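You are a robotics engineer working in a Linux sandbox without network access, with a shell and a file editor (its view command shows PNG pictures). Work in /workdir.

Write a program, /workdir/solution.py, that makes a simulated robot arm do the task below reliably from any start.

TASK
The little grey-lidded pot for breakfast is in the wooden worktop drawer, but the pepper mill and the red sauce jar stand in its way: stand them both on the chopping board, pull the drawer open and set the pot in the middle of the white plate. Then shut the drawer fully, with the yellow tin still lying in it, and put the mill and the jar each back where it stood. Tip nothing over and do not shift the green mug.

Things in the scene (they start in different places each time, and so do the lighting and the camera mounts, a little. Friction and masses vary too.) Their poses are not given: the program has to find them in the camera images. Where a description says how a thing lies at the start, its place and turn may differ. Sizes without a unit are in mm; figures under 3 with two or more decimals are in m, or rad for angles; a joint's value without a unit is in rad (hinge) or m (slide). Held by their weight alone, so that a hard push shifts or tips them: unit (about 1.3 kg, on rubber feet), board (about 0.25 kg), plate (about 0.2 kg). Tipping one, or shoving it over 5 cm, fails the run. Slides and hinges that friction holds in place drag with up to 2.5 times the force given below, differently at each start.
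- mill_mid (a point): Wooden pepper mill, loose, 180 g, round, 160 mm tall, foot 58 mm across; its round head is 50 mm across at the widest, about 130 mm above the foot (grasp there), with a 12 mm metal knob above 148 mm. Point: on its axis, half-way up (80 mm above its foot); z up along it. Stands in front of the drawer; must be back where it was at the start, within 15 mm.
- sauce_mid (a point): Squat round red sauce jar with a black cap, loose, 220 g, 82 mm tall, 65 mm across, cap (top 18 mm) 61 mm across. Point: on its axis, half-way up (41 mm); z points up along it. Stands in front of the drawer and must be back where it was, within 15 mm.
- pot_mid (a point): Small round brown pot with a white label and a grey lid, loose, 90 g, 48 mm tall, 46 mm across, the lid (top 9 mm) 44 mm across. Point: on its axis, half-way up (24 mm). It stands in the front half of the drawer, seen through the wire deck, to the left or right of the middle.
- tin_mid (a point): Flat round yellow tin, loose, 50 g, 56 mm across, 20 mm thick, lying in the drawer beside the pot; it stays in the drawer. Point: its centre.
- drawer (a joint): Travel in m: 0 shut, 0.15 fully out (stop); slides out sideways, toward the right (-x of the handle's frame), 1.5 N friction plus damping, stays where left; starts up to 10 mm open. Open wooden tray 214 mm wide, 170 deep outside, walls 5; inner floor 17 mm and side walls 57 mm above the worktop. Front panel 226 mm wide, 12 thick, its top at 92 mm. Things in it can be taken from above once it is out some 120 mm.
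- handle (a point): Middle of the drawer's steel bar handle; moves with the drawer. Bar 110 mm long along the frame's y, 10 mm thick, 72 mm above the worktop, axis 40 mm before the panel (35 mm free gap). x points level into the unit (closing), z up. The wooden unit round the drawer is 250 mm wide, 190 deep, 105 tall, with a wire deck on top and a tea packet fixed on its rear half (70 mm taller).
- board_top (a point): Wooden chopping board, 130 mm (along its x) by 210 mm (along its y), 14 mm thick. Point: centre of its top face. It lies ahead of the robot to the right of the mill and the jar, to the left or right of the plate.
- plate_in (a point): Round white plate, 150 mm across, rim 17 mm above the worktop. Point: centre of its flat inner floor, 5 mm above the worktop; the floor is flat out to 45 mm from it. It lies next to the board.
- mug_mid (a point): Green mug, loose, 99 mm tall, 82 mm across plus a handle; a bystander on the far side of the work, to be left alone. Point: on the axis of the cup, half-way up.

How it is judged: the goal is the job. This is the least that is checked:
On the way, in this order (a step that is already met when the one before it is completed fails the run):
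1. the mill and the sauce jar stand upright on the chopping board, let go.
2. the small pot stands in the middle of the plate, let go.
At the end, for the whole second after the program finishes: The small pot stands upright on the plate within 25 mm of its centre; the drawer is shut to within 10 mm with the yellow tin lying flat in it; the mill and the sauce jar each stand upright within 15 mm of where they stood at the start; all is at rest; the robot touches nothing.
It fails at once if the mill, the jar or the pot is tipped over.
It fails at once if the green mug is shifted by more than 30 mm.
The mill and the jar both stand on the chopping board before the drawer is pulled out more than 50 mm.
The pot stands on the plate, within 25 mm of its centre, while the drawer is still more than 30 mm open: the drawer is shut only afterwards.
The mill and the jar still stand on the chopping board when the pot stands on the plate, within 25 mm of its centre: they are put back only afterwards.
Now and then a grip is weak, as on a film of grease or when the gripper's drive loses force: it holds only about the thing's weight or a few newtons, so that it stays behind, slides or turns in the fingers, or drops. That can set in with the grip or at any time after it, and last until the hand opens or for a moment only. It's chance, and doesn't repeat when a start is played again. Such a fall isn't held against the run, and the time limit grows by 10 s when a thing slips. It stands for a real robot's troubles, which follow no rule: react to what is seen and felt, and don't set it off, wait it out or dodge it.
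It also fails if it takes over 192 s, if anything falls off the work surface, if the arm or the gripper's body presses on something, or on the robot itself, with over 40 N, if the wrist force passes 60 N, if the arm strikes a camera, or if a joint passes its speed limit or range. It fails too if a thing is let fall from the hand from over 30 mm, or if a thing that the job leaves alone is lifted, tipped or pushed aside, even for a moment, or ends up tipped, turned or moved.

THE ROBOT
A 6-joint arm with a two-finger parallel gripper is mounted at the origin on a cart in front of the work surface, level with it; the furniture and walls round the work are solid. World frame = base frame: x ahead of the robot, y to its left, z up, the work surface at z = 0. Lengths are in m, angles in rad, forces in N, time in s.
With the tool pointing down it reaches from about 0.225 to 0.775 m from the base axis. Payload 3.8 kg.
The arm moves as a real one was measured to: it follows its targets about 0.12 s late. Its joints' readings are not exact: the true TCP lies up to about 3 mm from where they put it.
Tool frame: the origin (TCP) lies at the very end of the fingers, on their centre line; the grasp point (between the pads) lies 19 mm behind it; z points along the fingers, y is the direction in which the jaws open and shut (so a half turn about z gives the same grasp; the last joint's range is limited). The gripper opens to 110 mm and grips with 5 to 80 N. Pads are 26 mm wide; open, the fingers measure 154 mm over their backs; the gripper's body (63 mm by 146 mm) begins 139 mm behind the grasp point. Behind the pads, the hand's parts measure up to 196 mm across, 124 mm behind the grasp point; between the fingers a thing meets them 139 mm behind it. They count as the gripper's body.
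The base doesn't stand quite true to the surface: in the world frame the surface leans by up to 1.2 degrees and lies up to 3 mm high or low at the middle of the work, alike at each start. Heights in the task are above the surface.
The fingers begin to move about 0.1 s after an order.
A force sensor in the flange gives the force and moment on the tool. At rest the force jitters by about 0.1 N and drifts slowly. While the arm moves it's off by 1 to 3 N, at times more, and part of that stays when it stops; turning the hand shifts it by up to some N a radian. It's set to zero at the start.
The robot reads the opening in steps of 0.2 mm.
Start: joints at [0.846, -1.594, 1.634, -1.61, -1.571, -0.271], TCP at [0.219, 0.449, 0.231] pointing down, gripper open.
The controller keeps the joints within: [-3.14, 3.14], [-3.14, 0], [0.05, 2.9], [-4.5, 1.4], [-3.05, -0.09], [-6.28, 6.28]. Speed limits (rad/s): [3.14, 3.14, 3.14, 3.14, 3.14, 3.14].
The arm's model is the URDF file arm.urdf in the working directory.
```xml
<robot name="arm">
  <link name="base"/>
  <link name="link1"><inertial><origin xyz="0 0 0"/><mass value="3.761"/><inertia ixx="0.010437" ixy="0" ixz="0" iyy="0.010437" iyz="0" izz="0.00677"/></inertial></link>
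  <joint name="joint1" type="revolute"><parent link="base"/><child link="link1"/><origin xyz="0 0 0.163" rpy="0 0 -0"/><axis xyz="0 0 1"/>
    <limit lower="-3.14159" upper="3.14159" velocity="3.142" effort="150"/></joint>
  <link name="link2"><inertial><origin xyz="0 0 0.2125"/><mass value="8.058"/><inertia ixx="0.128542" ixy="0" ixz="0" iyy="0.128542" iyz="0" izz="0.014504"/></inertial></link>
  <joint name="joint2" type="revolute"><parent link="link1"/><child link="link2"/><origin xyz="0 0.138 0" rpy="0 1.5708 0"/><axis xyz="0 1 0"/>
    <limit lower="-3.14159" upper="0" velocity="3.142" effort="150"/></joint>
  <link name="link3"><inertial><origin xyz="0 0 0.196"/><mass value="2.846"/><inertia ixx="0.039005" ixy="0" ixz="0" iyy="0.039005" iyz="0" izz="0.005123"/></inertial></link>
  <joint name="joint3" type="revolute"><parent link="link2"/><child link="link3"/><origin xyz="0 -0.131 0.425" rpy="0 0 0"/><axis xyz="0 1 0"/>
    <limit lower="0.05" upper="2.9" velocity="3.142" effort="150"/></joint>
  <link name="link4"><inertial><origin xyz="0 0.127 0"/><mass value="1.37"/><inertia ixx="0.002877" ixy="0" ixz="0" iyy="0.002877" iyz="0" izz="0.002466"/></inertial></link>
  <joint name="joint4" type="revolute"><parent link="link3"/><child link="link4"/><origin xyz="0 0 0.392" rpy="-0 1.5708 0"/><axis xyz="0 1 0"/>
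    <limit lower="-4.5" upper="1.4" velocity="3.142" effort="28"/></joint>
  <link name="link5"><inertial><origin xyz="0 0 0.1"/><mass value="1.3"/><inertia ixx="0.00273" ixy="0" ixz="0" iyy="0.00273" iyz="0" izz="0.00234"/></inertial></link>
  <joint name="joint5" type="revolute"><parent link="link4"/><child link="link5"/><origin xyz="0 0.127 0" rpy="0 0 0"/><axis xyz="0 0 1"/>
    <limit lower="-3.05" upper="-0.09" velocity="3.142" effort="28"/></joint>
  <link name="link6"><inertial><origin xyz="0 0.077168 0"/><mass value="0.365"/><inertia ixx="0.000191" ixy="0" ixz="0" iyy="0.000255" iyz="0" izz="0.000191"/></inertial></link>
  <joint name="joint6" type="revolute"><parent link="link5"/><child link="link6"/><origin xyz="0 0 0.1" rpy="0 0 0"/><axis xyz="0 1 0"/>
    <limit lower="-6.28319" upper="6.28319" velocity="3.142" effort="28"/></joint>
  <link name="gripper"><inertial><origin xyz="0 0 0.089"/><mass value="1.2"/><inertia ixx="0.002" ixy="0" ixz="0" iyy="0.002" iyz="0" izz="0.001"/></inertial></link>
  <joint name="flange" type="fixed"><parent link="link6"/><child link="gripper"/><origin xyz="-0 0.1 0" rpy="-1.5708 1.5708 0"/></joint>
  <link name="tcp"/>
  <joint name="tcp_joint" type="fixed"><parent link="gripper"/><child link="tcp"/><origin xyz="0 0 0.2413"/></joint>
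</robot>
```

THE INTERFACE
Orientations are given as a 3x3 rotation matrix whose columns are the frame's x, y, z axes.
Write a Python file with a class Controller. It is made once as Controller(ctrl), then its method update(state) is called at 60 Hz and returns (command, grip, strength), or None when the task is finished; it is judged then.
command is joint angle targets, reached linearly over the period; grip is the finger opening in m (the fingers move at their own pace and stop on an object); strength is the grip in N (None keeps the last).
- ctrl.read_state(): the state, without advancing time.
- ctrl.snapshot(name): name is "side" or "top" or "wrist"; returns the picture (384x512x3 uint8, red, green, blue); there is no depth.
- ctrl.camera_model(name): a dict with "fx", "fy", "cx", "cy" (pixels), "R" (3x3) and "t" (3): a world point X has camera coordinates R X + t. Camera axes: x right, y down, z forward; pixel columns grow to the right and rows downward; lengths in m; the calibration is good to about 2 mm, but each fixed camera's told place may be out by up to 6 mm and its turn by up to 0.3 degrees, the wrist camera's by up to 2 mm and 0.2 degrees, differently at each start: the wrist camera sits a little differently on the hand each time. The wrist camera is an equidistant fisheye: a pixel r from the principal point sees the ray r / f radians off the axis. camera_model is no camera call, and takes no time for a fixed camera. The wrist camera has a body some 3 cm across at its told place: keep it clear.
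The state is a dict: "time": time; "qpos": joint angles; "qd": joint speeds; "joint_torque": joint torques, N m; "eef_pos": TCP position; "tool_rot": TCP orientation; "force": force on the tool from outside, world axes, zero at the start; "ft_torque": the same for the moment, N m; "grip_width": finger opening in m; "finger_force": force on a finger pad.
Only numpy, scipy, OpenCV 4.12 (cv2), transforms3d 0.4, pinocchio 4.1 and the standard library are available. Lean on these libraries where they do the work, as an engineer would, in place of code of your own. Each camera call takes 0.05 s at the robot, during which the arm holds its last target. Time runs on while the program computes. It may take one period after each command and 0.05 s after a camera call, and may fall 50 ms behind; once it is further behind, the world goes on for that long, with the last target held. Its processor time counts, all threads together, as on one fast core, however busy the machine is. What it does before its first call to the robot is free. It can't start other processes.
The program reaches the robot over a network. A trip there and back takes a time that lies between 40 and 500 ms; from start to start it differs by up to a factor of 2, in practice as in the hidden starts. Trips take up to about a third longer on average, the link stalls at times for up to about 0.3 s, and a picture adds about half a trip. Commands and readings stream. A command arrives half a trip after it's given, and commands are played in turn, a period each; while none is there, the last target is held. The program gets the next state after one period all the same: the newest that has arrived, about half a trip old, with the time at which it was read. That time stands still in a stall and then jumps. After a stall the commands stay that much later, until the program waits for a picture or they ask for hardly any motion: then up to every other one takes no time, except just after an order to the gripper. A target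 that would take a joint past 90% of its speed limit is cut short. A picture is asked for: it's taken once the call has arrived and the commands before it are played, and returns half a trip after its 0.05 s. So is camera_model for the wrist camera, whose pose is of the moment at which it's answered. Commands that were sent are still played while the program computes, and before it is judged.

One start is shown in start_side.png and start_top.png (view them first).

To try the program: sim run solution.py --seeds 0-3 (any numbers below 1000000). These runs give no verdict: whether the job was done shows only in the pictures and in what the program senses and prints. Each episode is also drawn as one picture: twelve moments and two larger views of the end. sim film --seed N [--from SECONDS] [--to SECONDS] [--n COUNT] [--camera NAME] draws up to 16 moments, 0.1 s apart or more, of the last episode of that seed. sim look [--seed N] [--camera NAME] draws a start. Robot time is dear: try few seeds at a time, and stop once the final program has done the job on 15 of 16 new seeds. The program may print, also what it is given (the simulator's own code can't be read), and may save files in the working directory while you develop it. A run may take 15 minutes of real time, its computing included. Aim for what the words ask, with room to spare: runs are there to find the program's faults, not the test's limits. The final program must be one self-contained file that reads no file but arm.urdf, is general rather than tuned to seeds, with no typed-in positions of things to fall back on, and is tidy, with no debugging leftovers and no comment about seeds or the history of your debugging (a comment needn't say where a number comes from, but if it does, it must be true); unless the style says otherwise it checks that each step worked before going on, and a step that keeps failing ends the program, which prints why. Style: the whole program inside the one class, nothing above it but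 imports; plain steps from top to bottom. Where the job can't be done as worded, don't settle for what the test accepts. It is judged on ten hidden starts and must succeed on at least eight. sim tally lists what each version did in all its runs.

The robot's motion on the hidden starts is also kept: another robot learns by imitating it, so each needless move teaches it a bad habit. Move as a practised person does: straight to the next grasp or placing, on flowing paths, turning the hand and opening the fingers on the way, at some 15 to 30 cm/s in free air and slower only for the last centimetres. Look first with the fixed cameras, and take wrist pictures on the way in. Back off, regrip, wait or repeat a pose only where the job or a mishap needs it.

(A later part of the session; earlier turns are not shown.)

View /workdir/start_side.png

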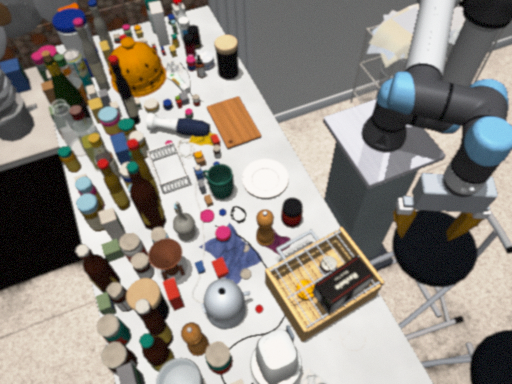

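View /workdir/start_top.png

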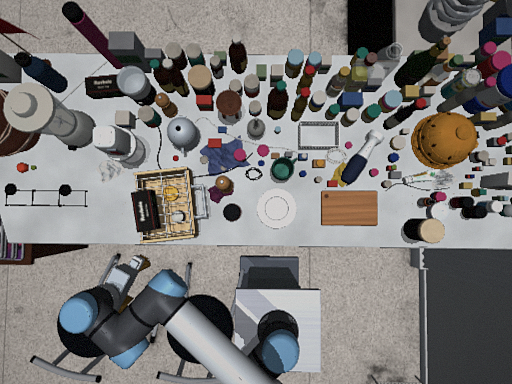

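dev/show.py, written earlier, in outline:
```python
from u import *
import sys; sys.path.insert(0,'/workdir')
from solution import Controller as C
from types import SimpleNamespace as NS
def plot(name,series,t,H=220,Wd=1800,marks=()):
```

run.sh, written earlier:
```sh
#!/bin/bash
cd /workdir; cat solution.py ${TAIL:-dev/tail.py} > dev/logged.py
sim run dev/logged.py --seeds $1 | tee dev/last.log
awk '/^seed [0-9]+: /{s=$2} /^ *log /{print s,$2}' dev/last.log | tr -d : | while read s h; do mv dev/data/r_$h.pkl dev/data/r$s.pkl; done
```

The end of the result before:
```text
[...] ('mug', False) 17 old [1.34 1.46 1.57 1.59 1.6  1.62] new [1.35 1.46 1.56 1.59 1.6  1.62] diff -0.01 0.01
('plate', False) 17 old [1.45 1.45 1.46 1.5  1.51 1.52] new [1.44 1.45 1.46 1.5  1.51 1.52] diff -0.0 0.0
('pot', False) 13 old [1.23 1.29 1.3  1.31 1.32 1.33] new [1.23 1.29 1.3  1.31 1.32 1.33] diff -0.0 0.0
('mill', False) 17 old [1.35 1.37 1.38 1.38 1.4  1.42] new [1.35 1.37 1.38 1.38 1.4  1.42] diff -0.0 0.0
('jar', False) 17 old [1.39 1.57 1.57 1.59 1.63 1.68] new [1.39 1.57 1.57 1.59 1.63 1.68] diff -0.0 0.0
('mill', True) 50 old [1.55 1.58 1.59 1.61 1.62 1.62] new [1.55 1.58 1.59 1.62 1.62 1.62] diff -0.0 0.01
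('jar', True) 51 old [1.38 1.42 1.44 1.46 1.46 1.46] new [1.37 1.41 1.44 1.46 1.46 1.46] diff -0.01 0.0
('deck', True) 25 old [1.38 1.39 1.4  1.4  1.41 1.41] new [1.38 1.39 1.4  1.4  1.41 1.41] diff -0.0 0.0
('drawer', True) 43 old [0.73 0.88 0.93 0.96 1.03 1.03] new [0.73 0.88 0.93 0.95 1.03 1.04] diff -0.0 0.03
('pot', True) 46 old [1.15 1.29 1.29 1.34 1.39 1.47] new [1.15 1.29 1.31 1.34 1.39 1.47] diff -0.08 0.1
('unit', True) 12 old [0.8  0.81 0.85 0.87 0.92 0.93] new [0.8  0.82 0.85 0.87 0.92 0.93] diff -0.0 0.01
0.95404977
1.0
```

```bash
cd /workdir; cp dev/tail.py dev/tail_fault.py; cat >> dev/tail_fault.py <<'E'

_Logged = Controller
class Controller(_Logged):
    """Dev only: report a weak grip on the pot, and end after the release check."""
    def let_go(s,name,place):
        r=yield from super().let_go(name,place)
        print(name,r,place,s.at[name])
        if name=='pot': raise RuntimeError('dev end')
        return r
    def update(s,st):
        if s.held=='pot' and s.target[2]>0.039: st=dict(st,finger_force=3.0)
        return super().update(st)
E
TAIL=dev/tail_fault.py dev/run.sh 101; cd dev; python3 show.py 101
```

View /workdir/dev/w.png

```text
seed 101: ran (28.47 s, 0.38 s of it while the program computed)
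  peaks (forces smoothed over 0.04 s; joint_speed as a share of its limit): {'wrist_N': 4.54, 'joint_speed': 0.59}
  printed:
    mill True [ 0.43965744 -0.19679123  0.014       1.62079633] [ 0.43965744 -0.19679123  0.014       1.62079633]
    jar True [ 0.43548305 -0.10989143  0.014       1.62079633] [ 0.43548305 -0.10989143  0.014       1.62079633]
    The pot may have slid in the fingers; feeling for the ground with it.
    pot True [0.51026675 0.17502438 0.017      1.63279633] [0.51026675 0.17502438 0.017      1.63279633]
    Stopped: dev end
    log cab32b
seed 101 drawn, picture: /workdir/pics/film_51_101.png
1 run
0.3 lag 0.0 | unit 466.9 235.5 0 92.9 q1.274 | board 433.1 -137.8 0 2.8 q1.820 | mug 590.5 8.5 0 0.0 q1.639 | plate 437.5 -358.0 0 0.0 q1.554 | pot 499.8 309.7 17 92.9 q1.405 | mill 528.0 96.4 0 92.9 q1.375 | jar 419.1 111.4 0 92.9 q1.787
3.2 lag 0.1 | mill 531.7 97.3 0 92.9 q1.668
8.2 lag 0.0 | mill 439.8 -195.5 14 92.9 q1.624
10.8 lag 0.2 | jar 420.6 116.8 0 92.9 q1.661
15.1 lag 0.0 | jar 436.5 -110.1 14 92.9 q1.477
17.7 lag 0.1 | deck 467.8 237.5 0 93.6 q1.448 | drawer 468.0 235.0 0 93.6 q0.003
22.8 lag 0.1 | pot 510.3 175.0 17 93.6 q1.752
26.7 lag 0.1 | pot 511.3 174.6 17 93.6 q1.654
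26.9 lag 0.1
27.1 lag 0.0
cpu [(np.float64(0.0), np.float64(0.494)), (np.float64(3.0), np.float64(0.04)), (np.float64(7.9), np.float64(0.102)), (np.float64(10.4), np.float64(0.055)), (np.float64(12.2), np.float64(0.023)), (np.float64(14.8), np.float64(0.082)), (np.float64(17.5), np.float64(0.085)), (np.float64(22.5), np.float64(0.058)), (np.float64(24.1), np.float64(0.03)), (np.float64(26.4), np.float64(0.063))]
```

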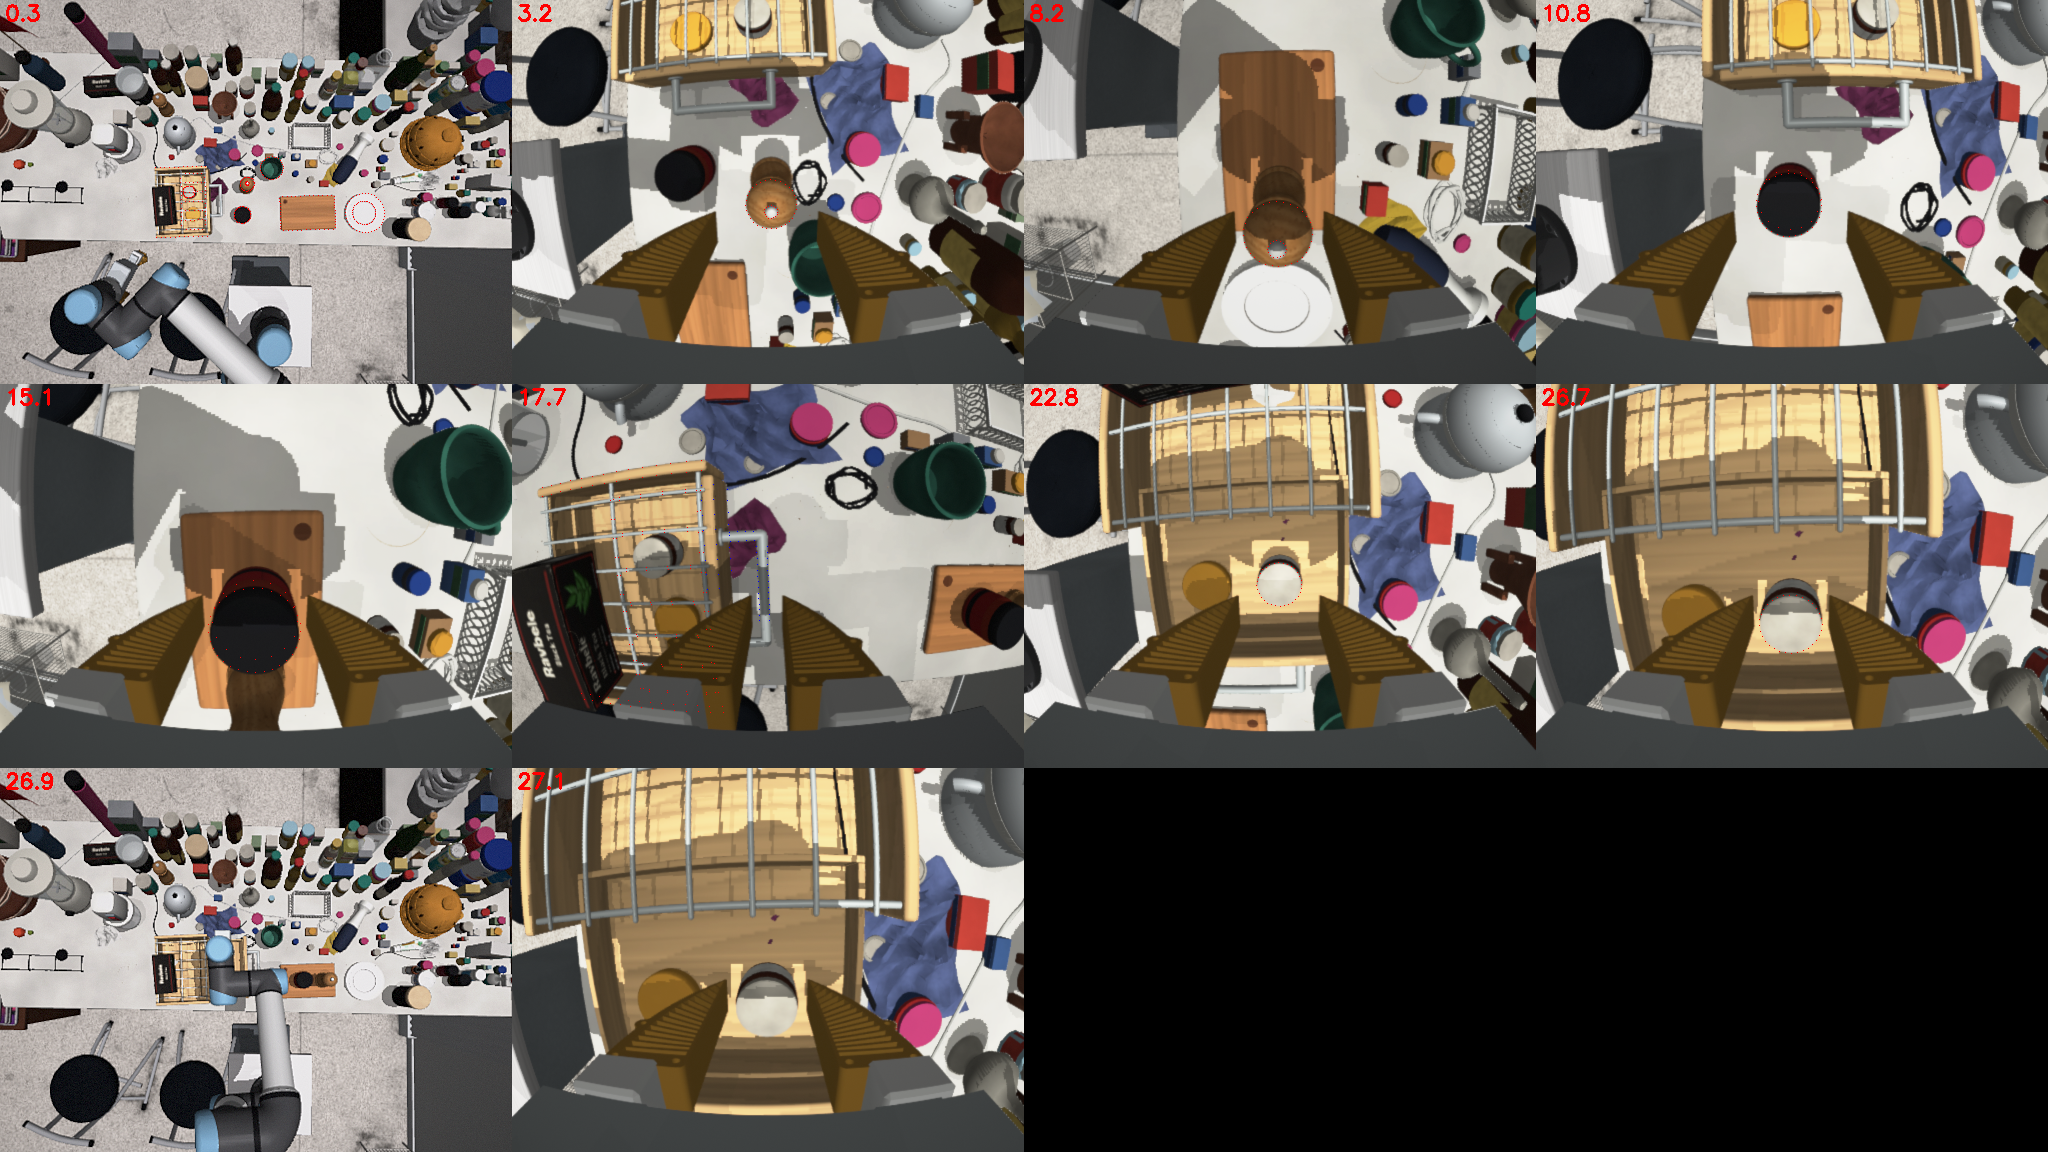

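```bash
cd /workdir/dev; cat > wb3.py <<'E'
from show import *
from old_solution import Controller as O
r=get(101)
for p in r.pics[6:8]:
    for K in (O,C):
        c=K.__new__(K); c.shapes=K.make_shapes(); c.at={}
        v=K.make_view(p['img'],p['R'],p['t'],p['lens'],p['fish']); pl=np.array([0.51026675,0.17502438,0.017,1.63])
        ok=c.find(v,'pot',c.area(pl,.02,.02,.002),least=0); q=c.at['pot']
        print(p['time'],K.__module__,q,c.score(v,'pot',q[None]),c.colour_score(v,'pot',q[None]))
E
python3 wb3.py
```

```text
22.7583 old_solution [0.5103 0.175  0.017  1.63  ] [1.7555] [1.]
22.7583 solution [0.5103 0.175  0.017  1.63  ] [1.7522] [1.]
26.6583 old_solution [0.5113 0.1746 0.017  1.63  ] [1.0508] [0.3788]
26.6583 solution [0.5113 0.1746 0.017  1.63  ] [1.6544] [1.]
```

```bash
cd /workdir; sim run solution.py --seeds 200-203
```

```text
seed 200: ran (59.48 s, 0.23 s of it while the program computed)
  peaks (forces smoothed over 0.04 s; joint_speed as a share of its limit): {'wrist_N': 8.5, 'joint_speed': 0.57}
  printed:
    Done.
seed 201: ran (55.73 s, 0.38 s of it while the program computed)
  peaks (forces smoothed over 0.04 s; joint_speed as a share of its limit): {'wrist_N': 9.65, 'joint_speed': 0.58}
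  printed:
    Done.
seed 202: ran (59.43 s, 0.45 s of it while the program computed)
  peaks (forces smoothed over 0.04 s; joint_speed as a share of its limit): {'wrist_N': 8.04, 'joint_speed': 0.59}
  printed:
    The pot may have slid in the fingers; feeling for the ground with it.
    Done.
seed 203: ran (55.08 s, 0.46 s of it while the program computed)
  peaks (forces smoothed over 0.04 s; joint_speed as a share of its limit): {'wrist_N': 8.68, 'joint_speed': 0.59}
  printed:
    Done.
seed 200 drawn, picture: /workdir/pics/film_55_200.png
seed 201 drawn, picture: /workdir/pics/film_55_201.png
seed 202 drawn, picture: /workdir/pics/film_55_202.png
seed 203 drawn, picture: /workdir/pics/film_55_203.png
4 run
```

View /workdir/pics/film_55_200.png

View /workdir/pics/film_55_201.png

View /workdir/pics/film_55_202.png

View /workdir/pics/film_55_203.png

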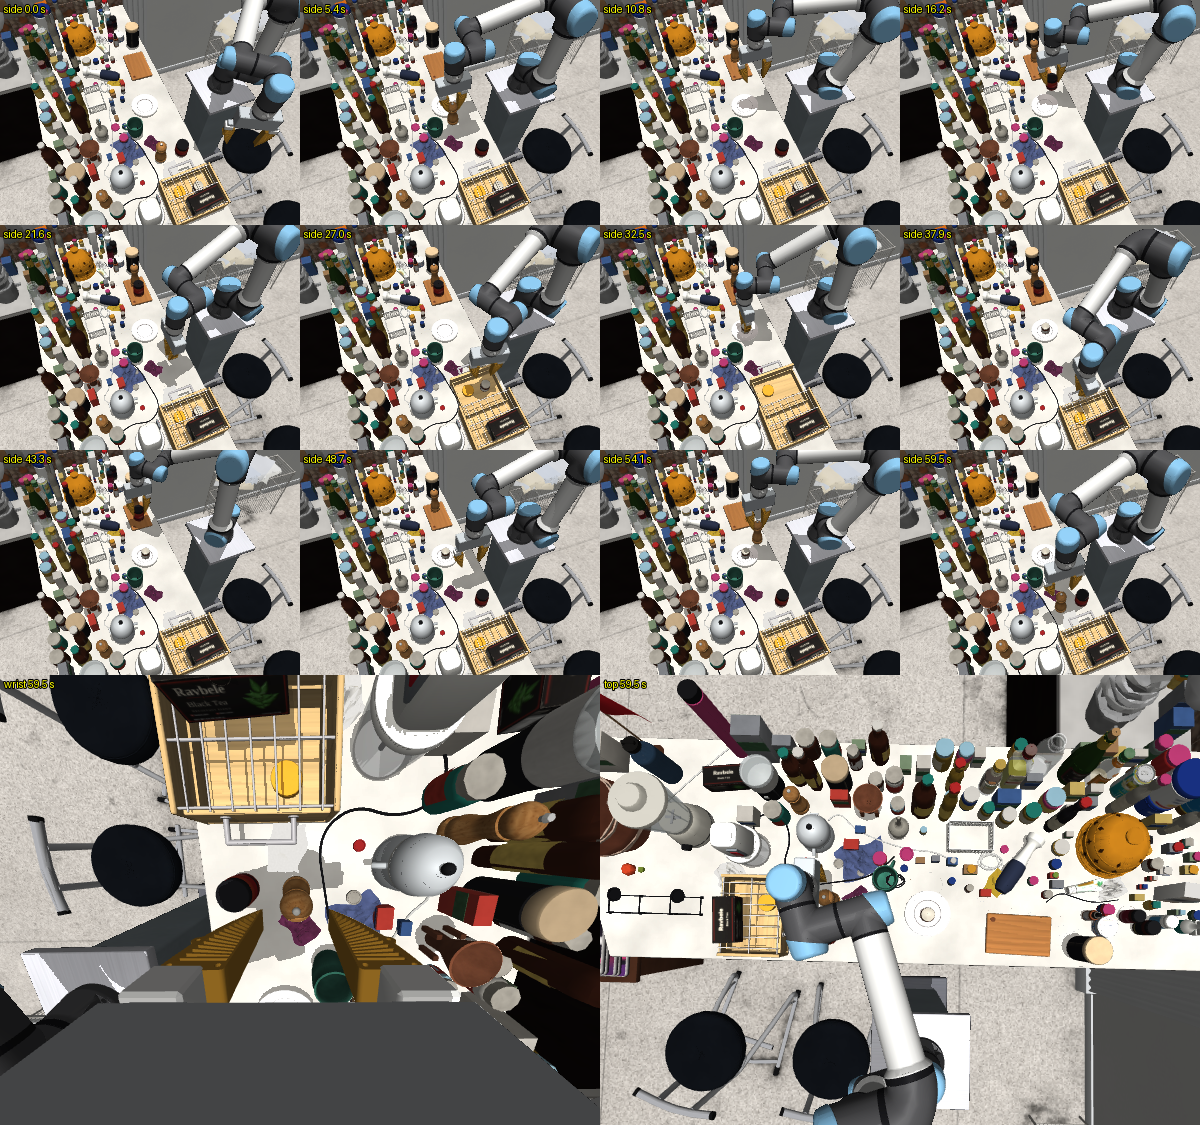

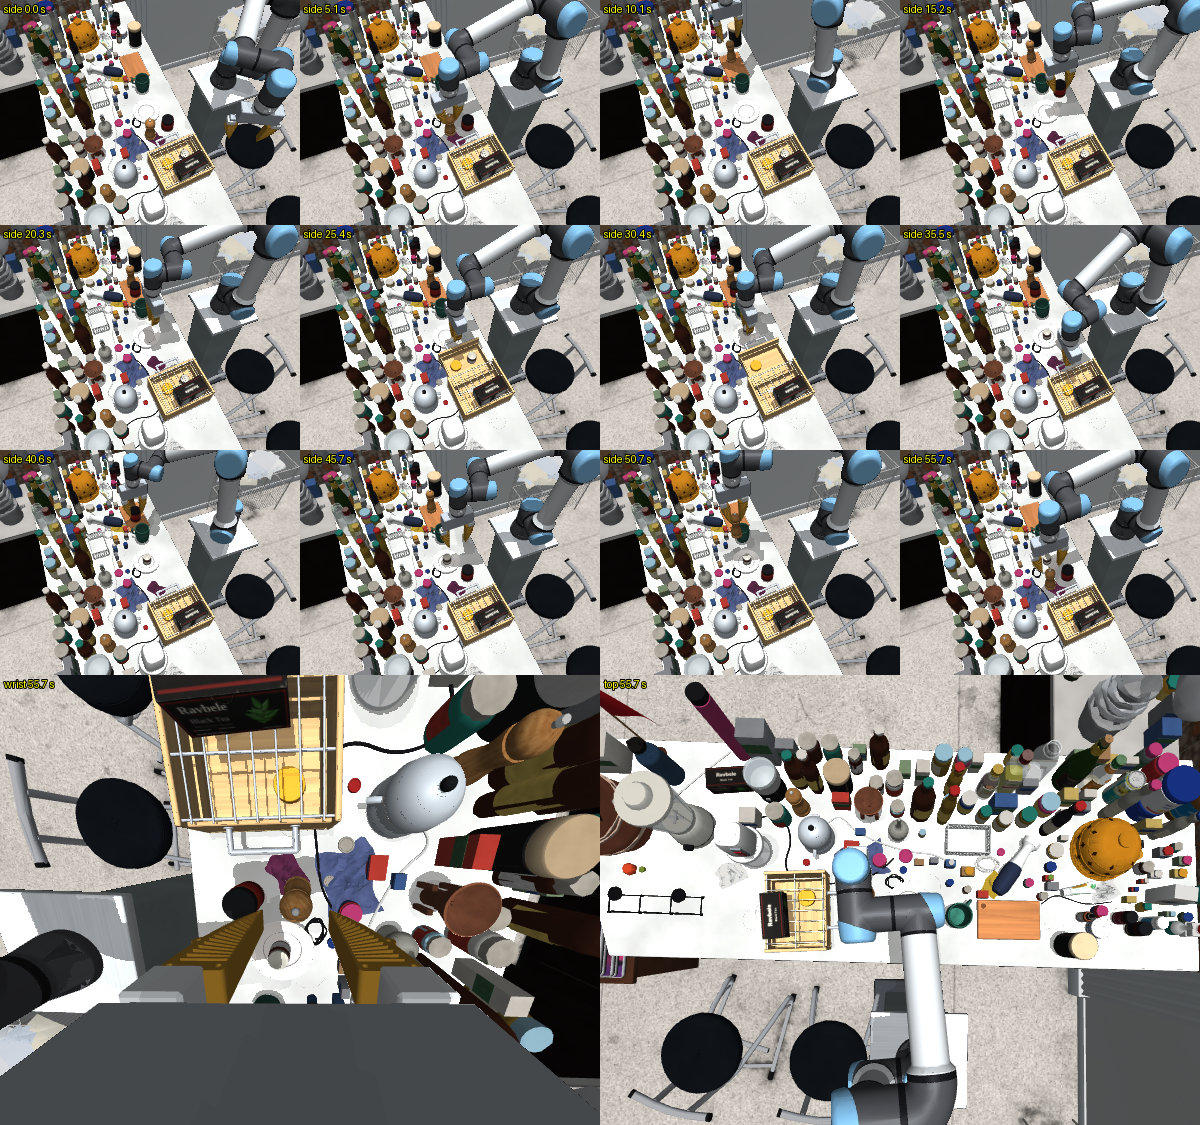

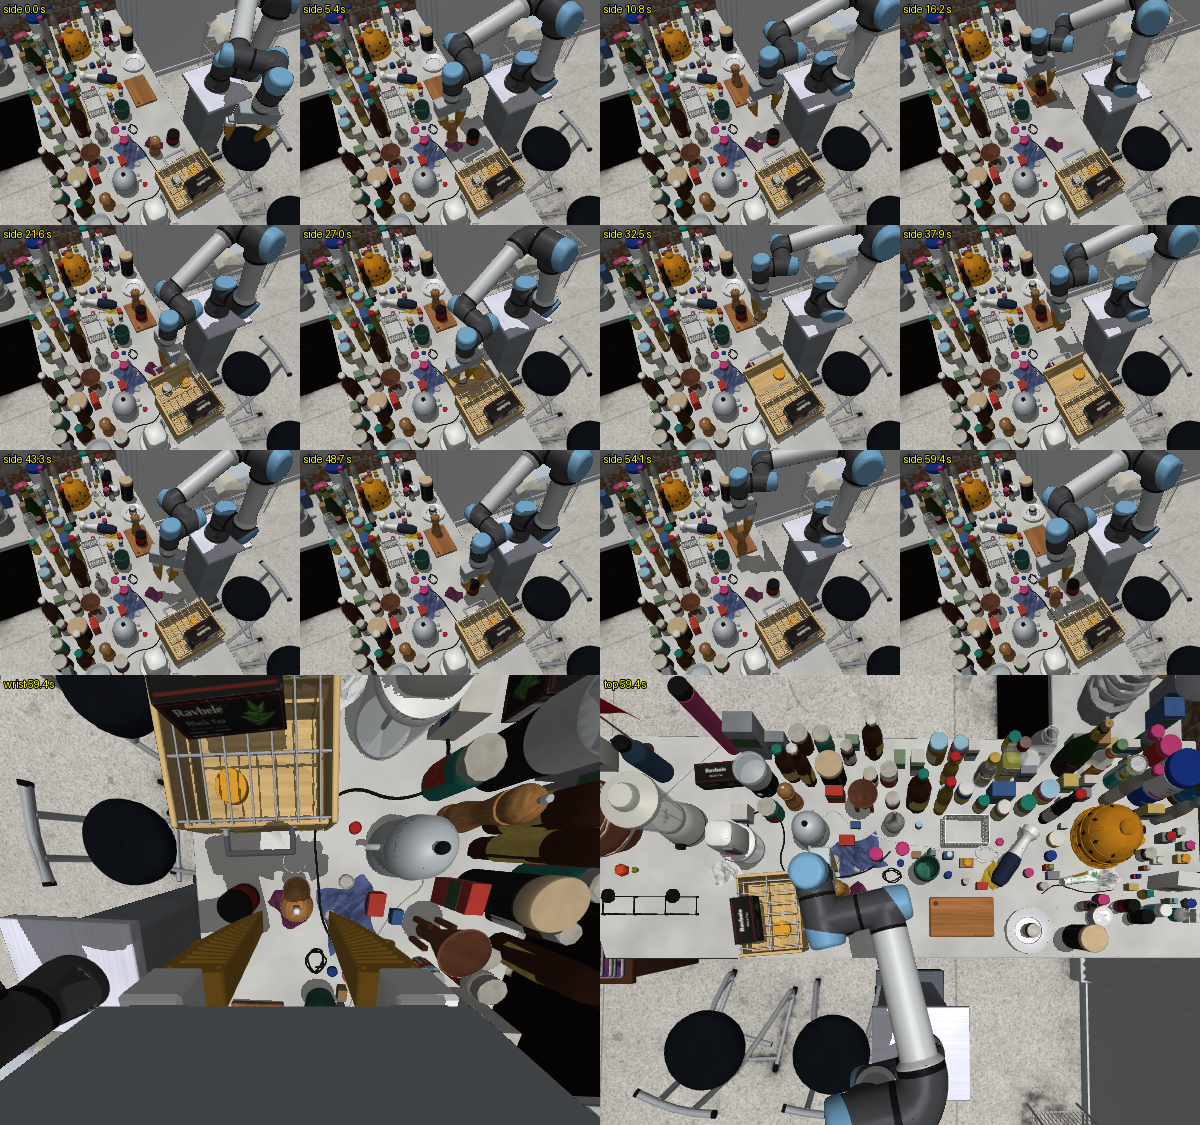

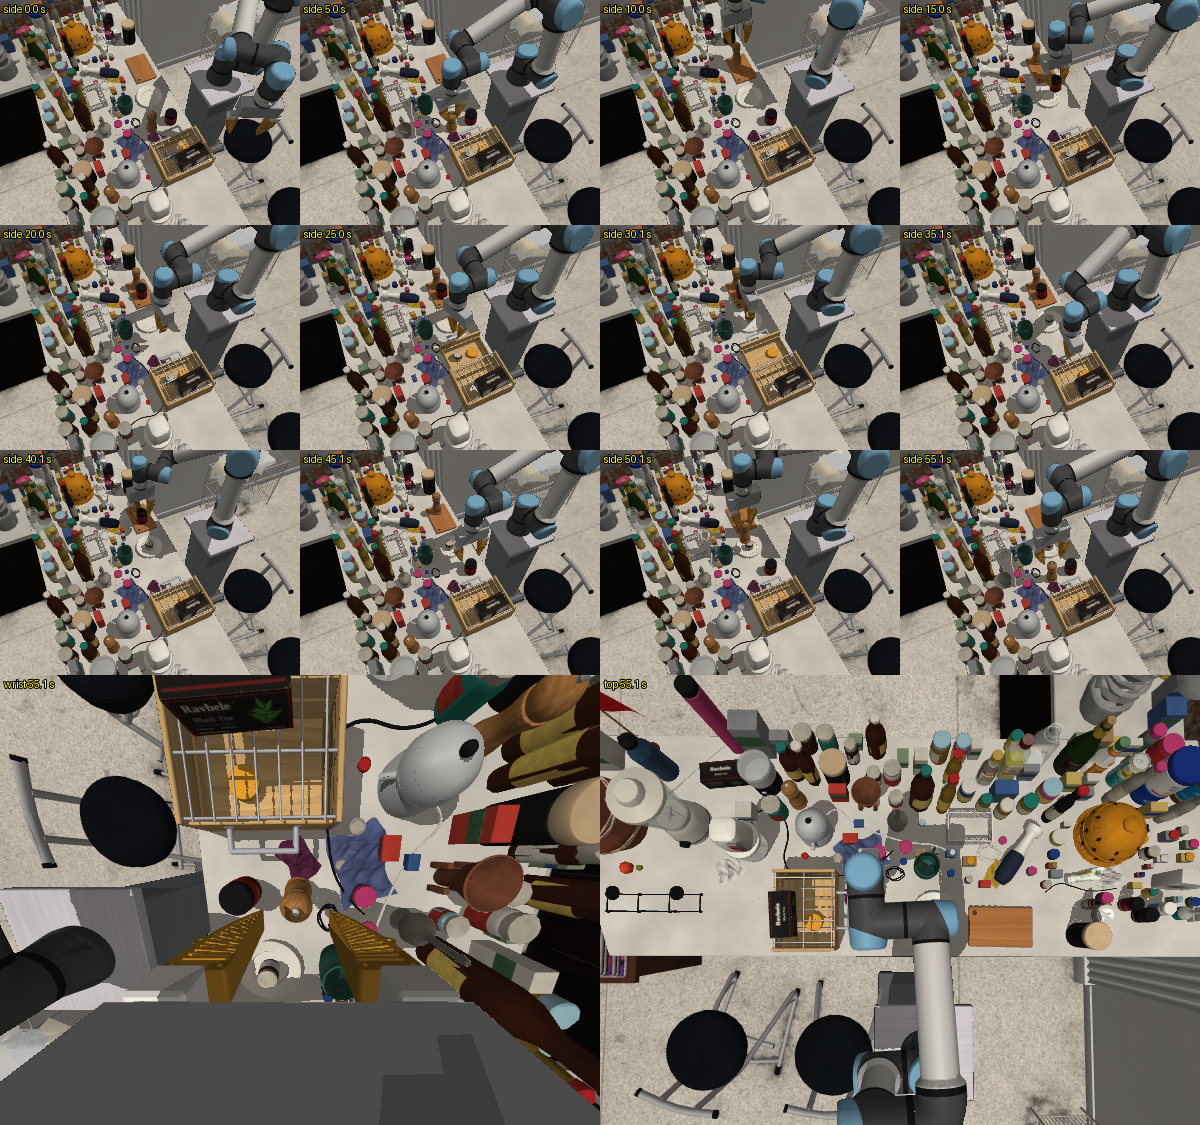

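```bash
cd /workdir; python3 - <<'E'
import cv2,numpy as np
l=[]
for f,(x,y) in (('55_202',(1028,930)),('50_101',(1030,922)),('50_102',(1005,917)),('50_103',(1025,922))):
    im=cv2.imread(f'pics/film_{f}.png')[y-35:y+35,x-35:x+35]; l.append(cv2.resize(im,None,fx=6,fy=6,interpolation=cv2.INTER_CUBIC))
cv2.imwrite('dev/z.png',np.hstack(l))
E
sim run solution.py --seeds 204-207
```

View /workdir/dev/z.png

```text
seed 204: ran (51.79 s, 0.46 s of it while the program computed)
  peaks (forces smoothed over 0.04 s; joint_speed as a share of its limit): {'wrist_N': 10.82, 'joint_speed': 0.59}
  printed:
    Done.
seed 205: ran (57.88 s, 0.46 s of it while the program computed)
  peaks (forces smoothed over 0.04 s; joint_speed as a share of its limit): {'wrist_N': 7.82, 'joint_speed': 0.57}
  printed:
    Done.
seed 206: ran (47.74 s, 0.4 s of it while the program computed)
  peaks (forces smoothed over 0.04 s; joint_speed as a share of its limit): {'wrist_N': 10.84, 'joint_speed': 0.59}
  printed:
    Done.
seed 207: ran (59.15 s, 0.35 s of it while the program computed)
  peaks (forces smoothed over 0.04 s; joint_speed as a share of its limit): {'wrist_N': 24.57, 'joint_speed': 0.58}
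  printed:
    The pot may have slid in the fingers; feeling for the ground with it.
    Done.
seed 204 drawn, picture: /workdir/pics/film_59_204.png
seed 205 drawn, picture: /workdir/pics/film_59_205.png
seed 206 drawn, picture: /workdir/pics/film_59_206.png
seed 207 drawn, picture: /workdir/pics/film_59_207.png
4 run
```

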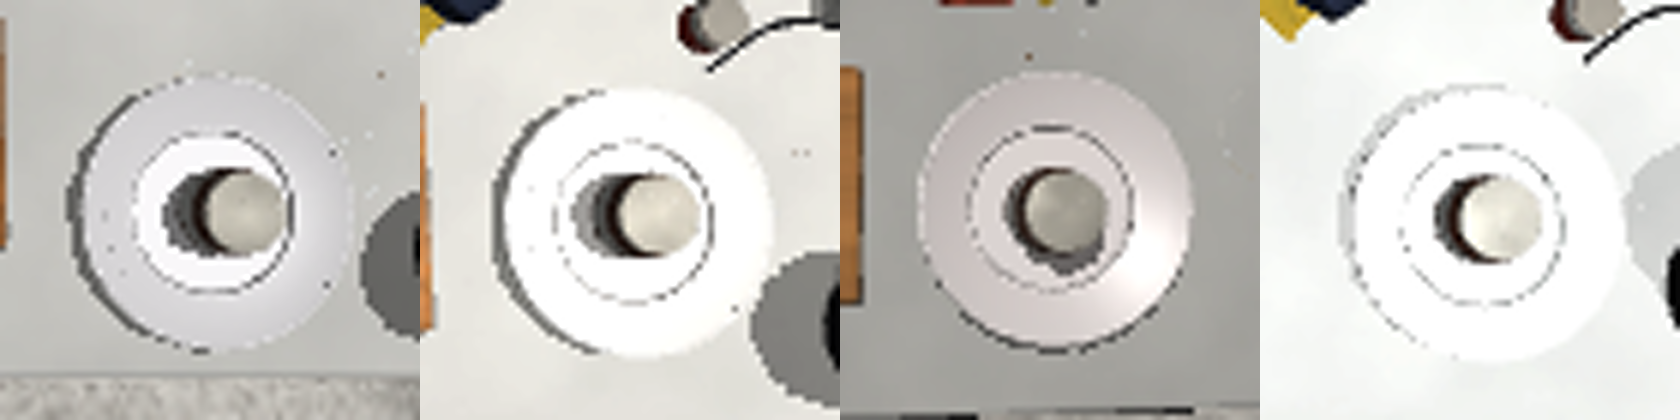

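View /workdir/pics/film_59_204.png

View /workdir/pics/film_59_205.png

View /workdir/pics/film_59_206.png

View /workdir/pics/film_59_207.png

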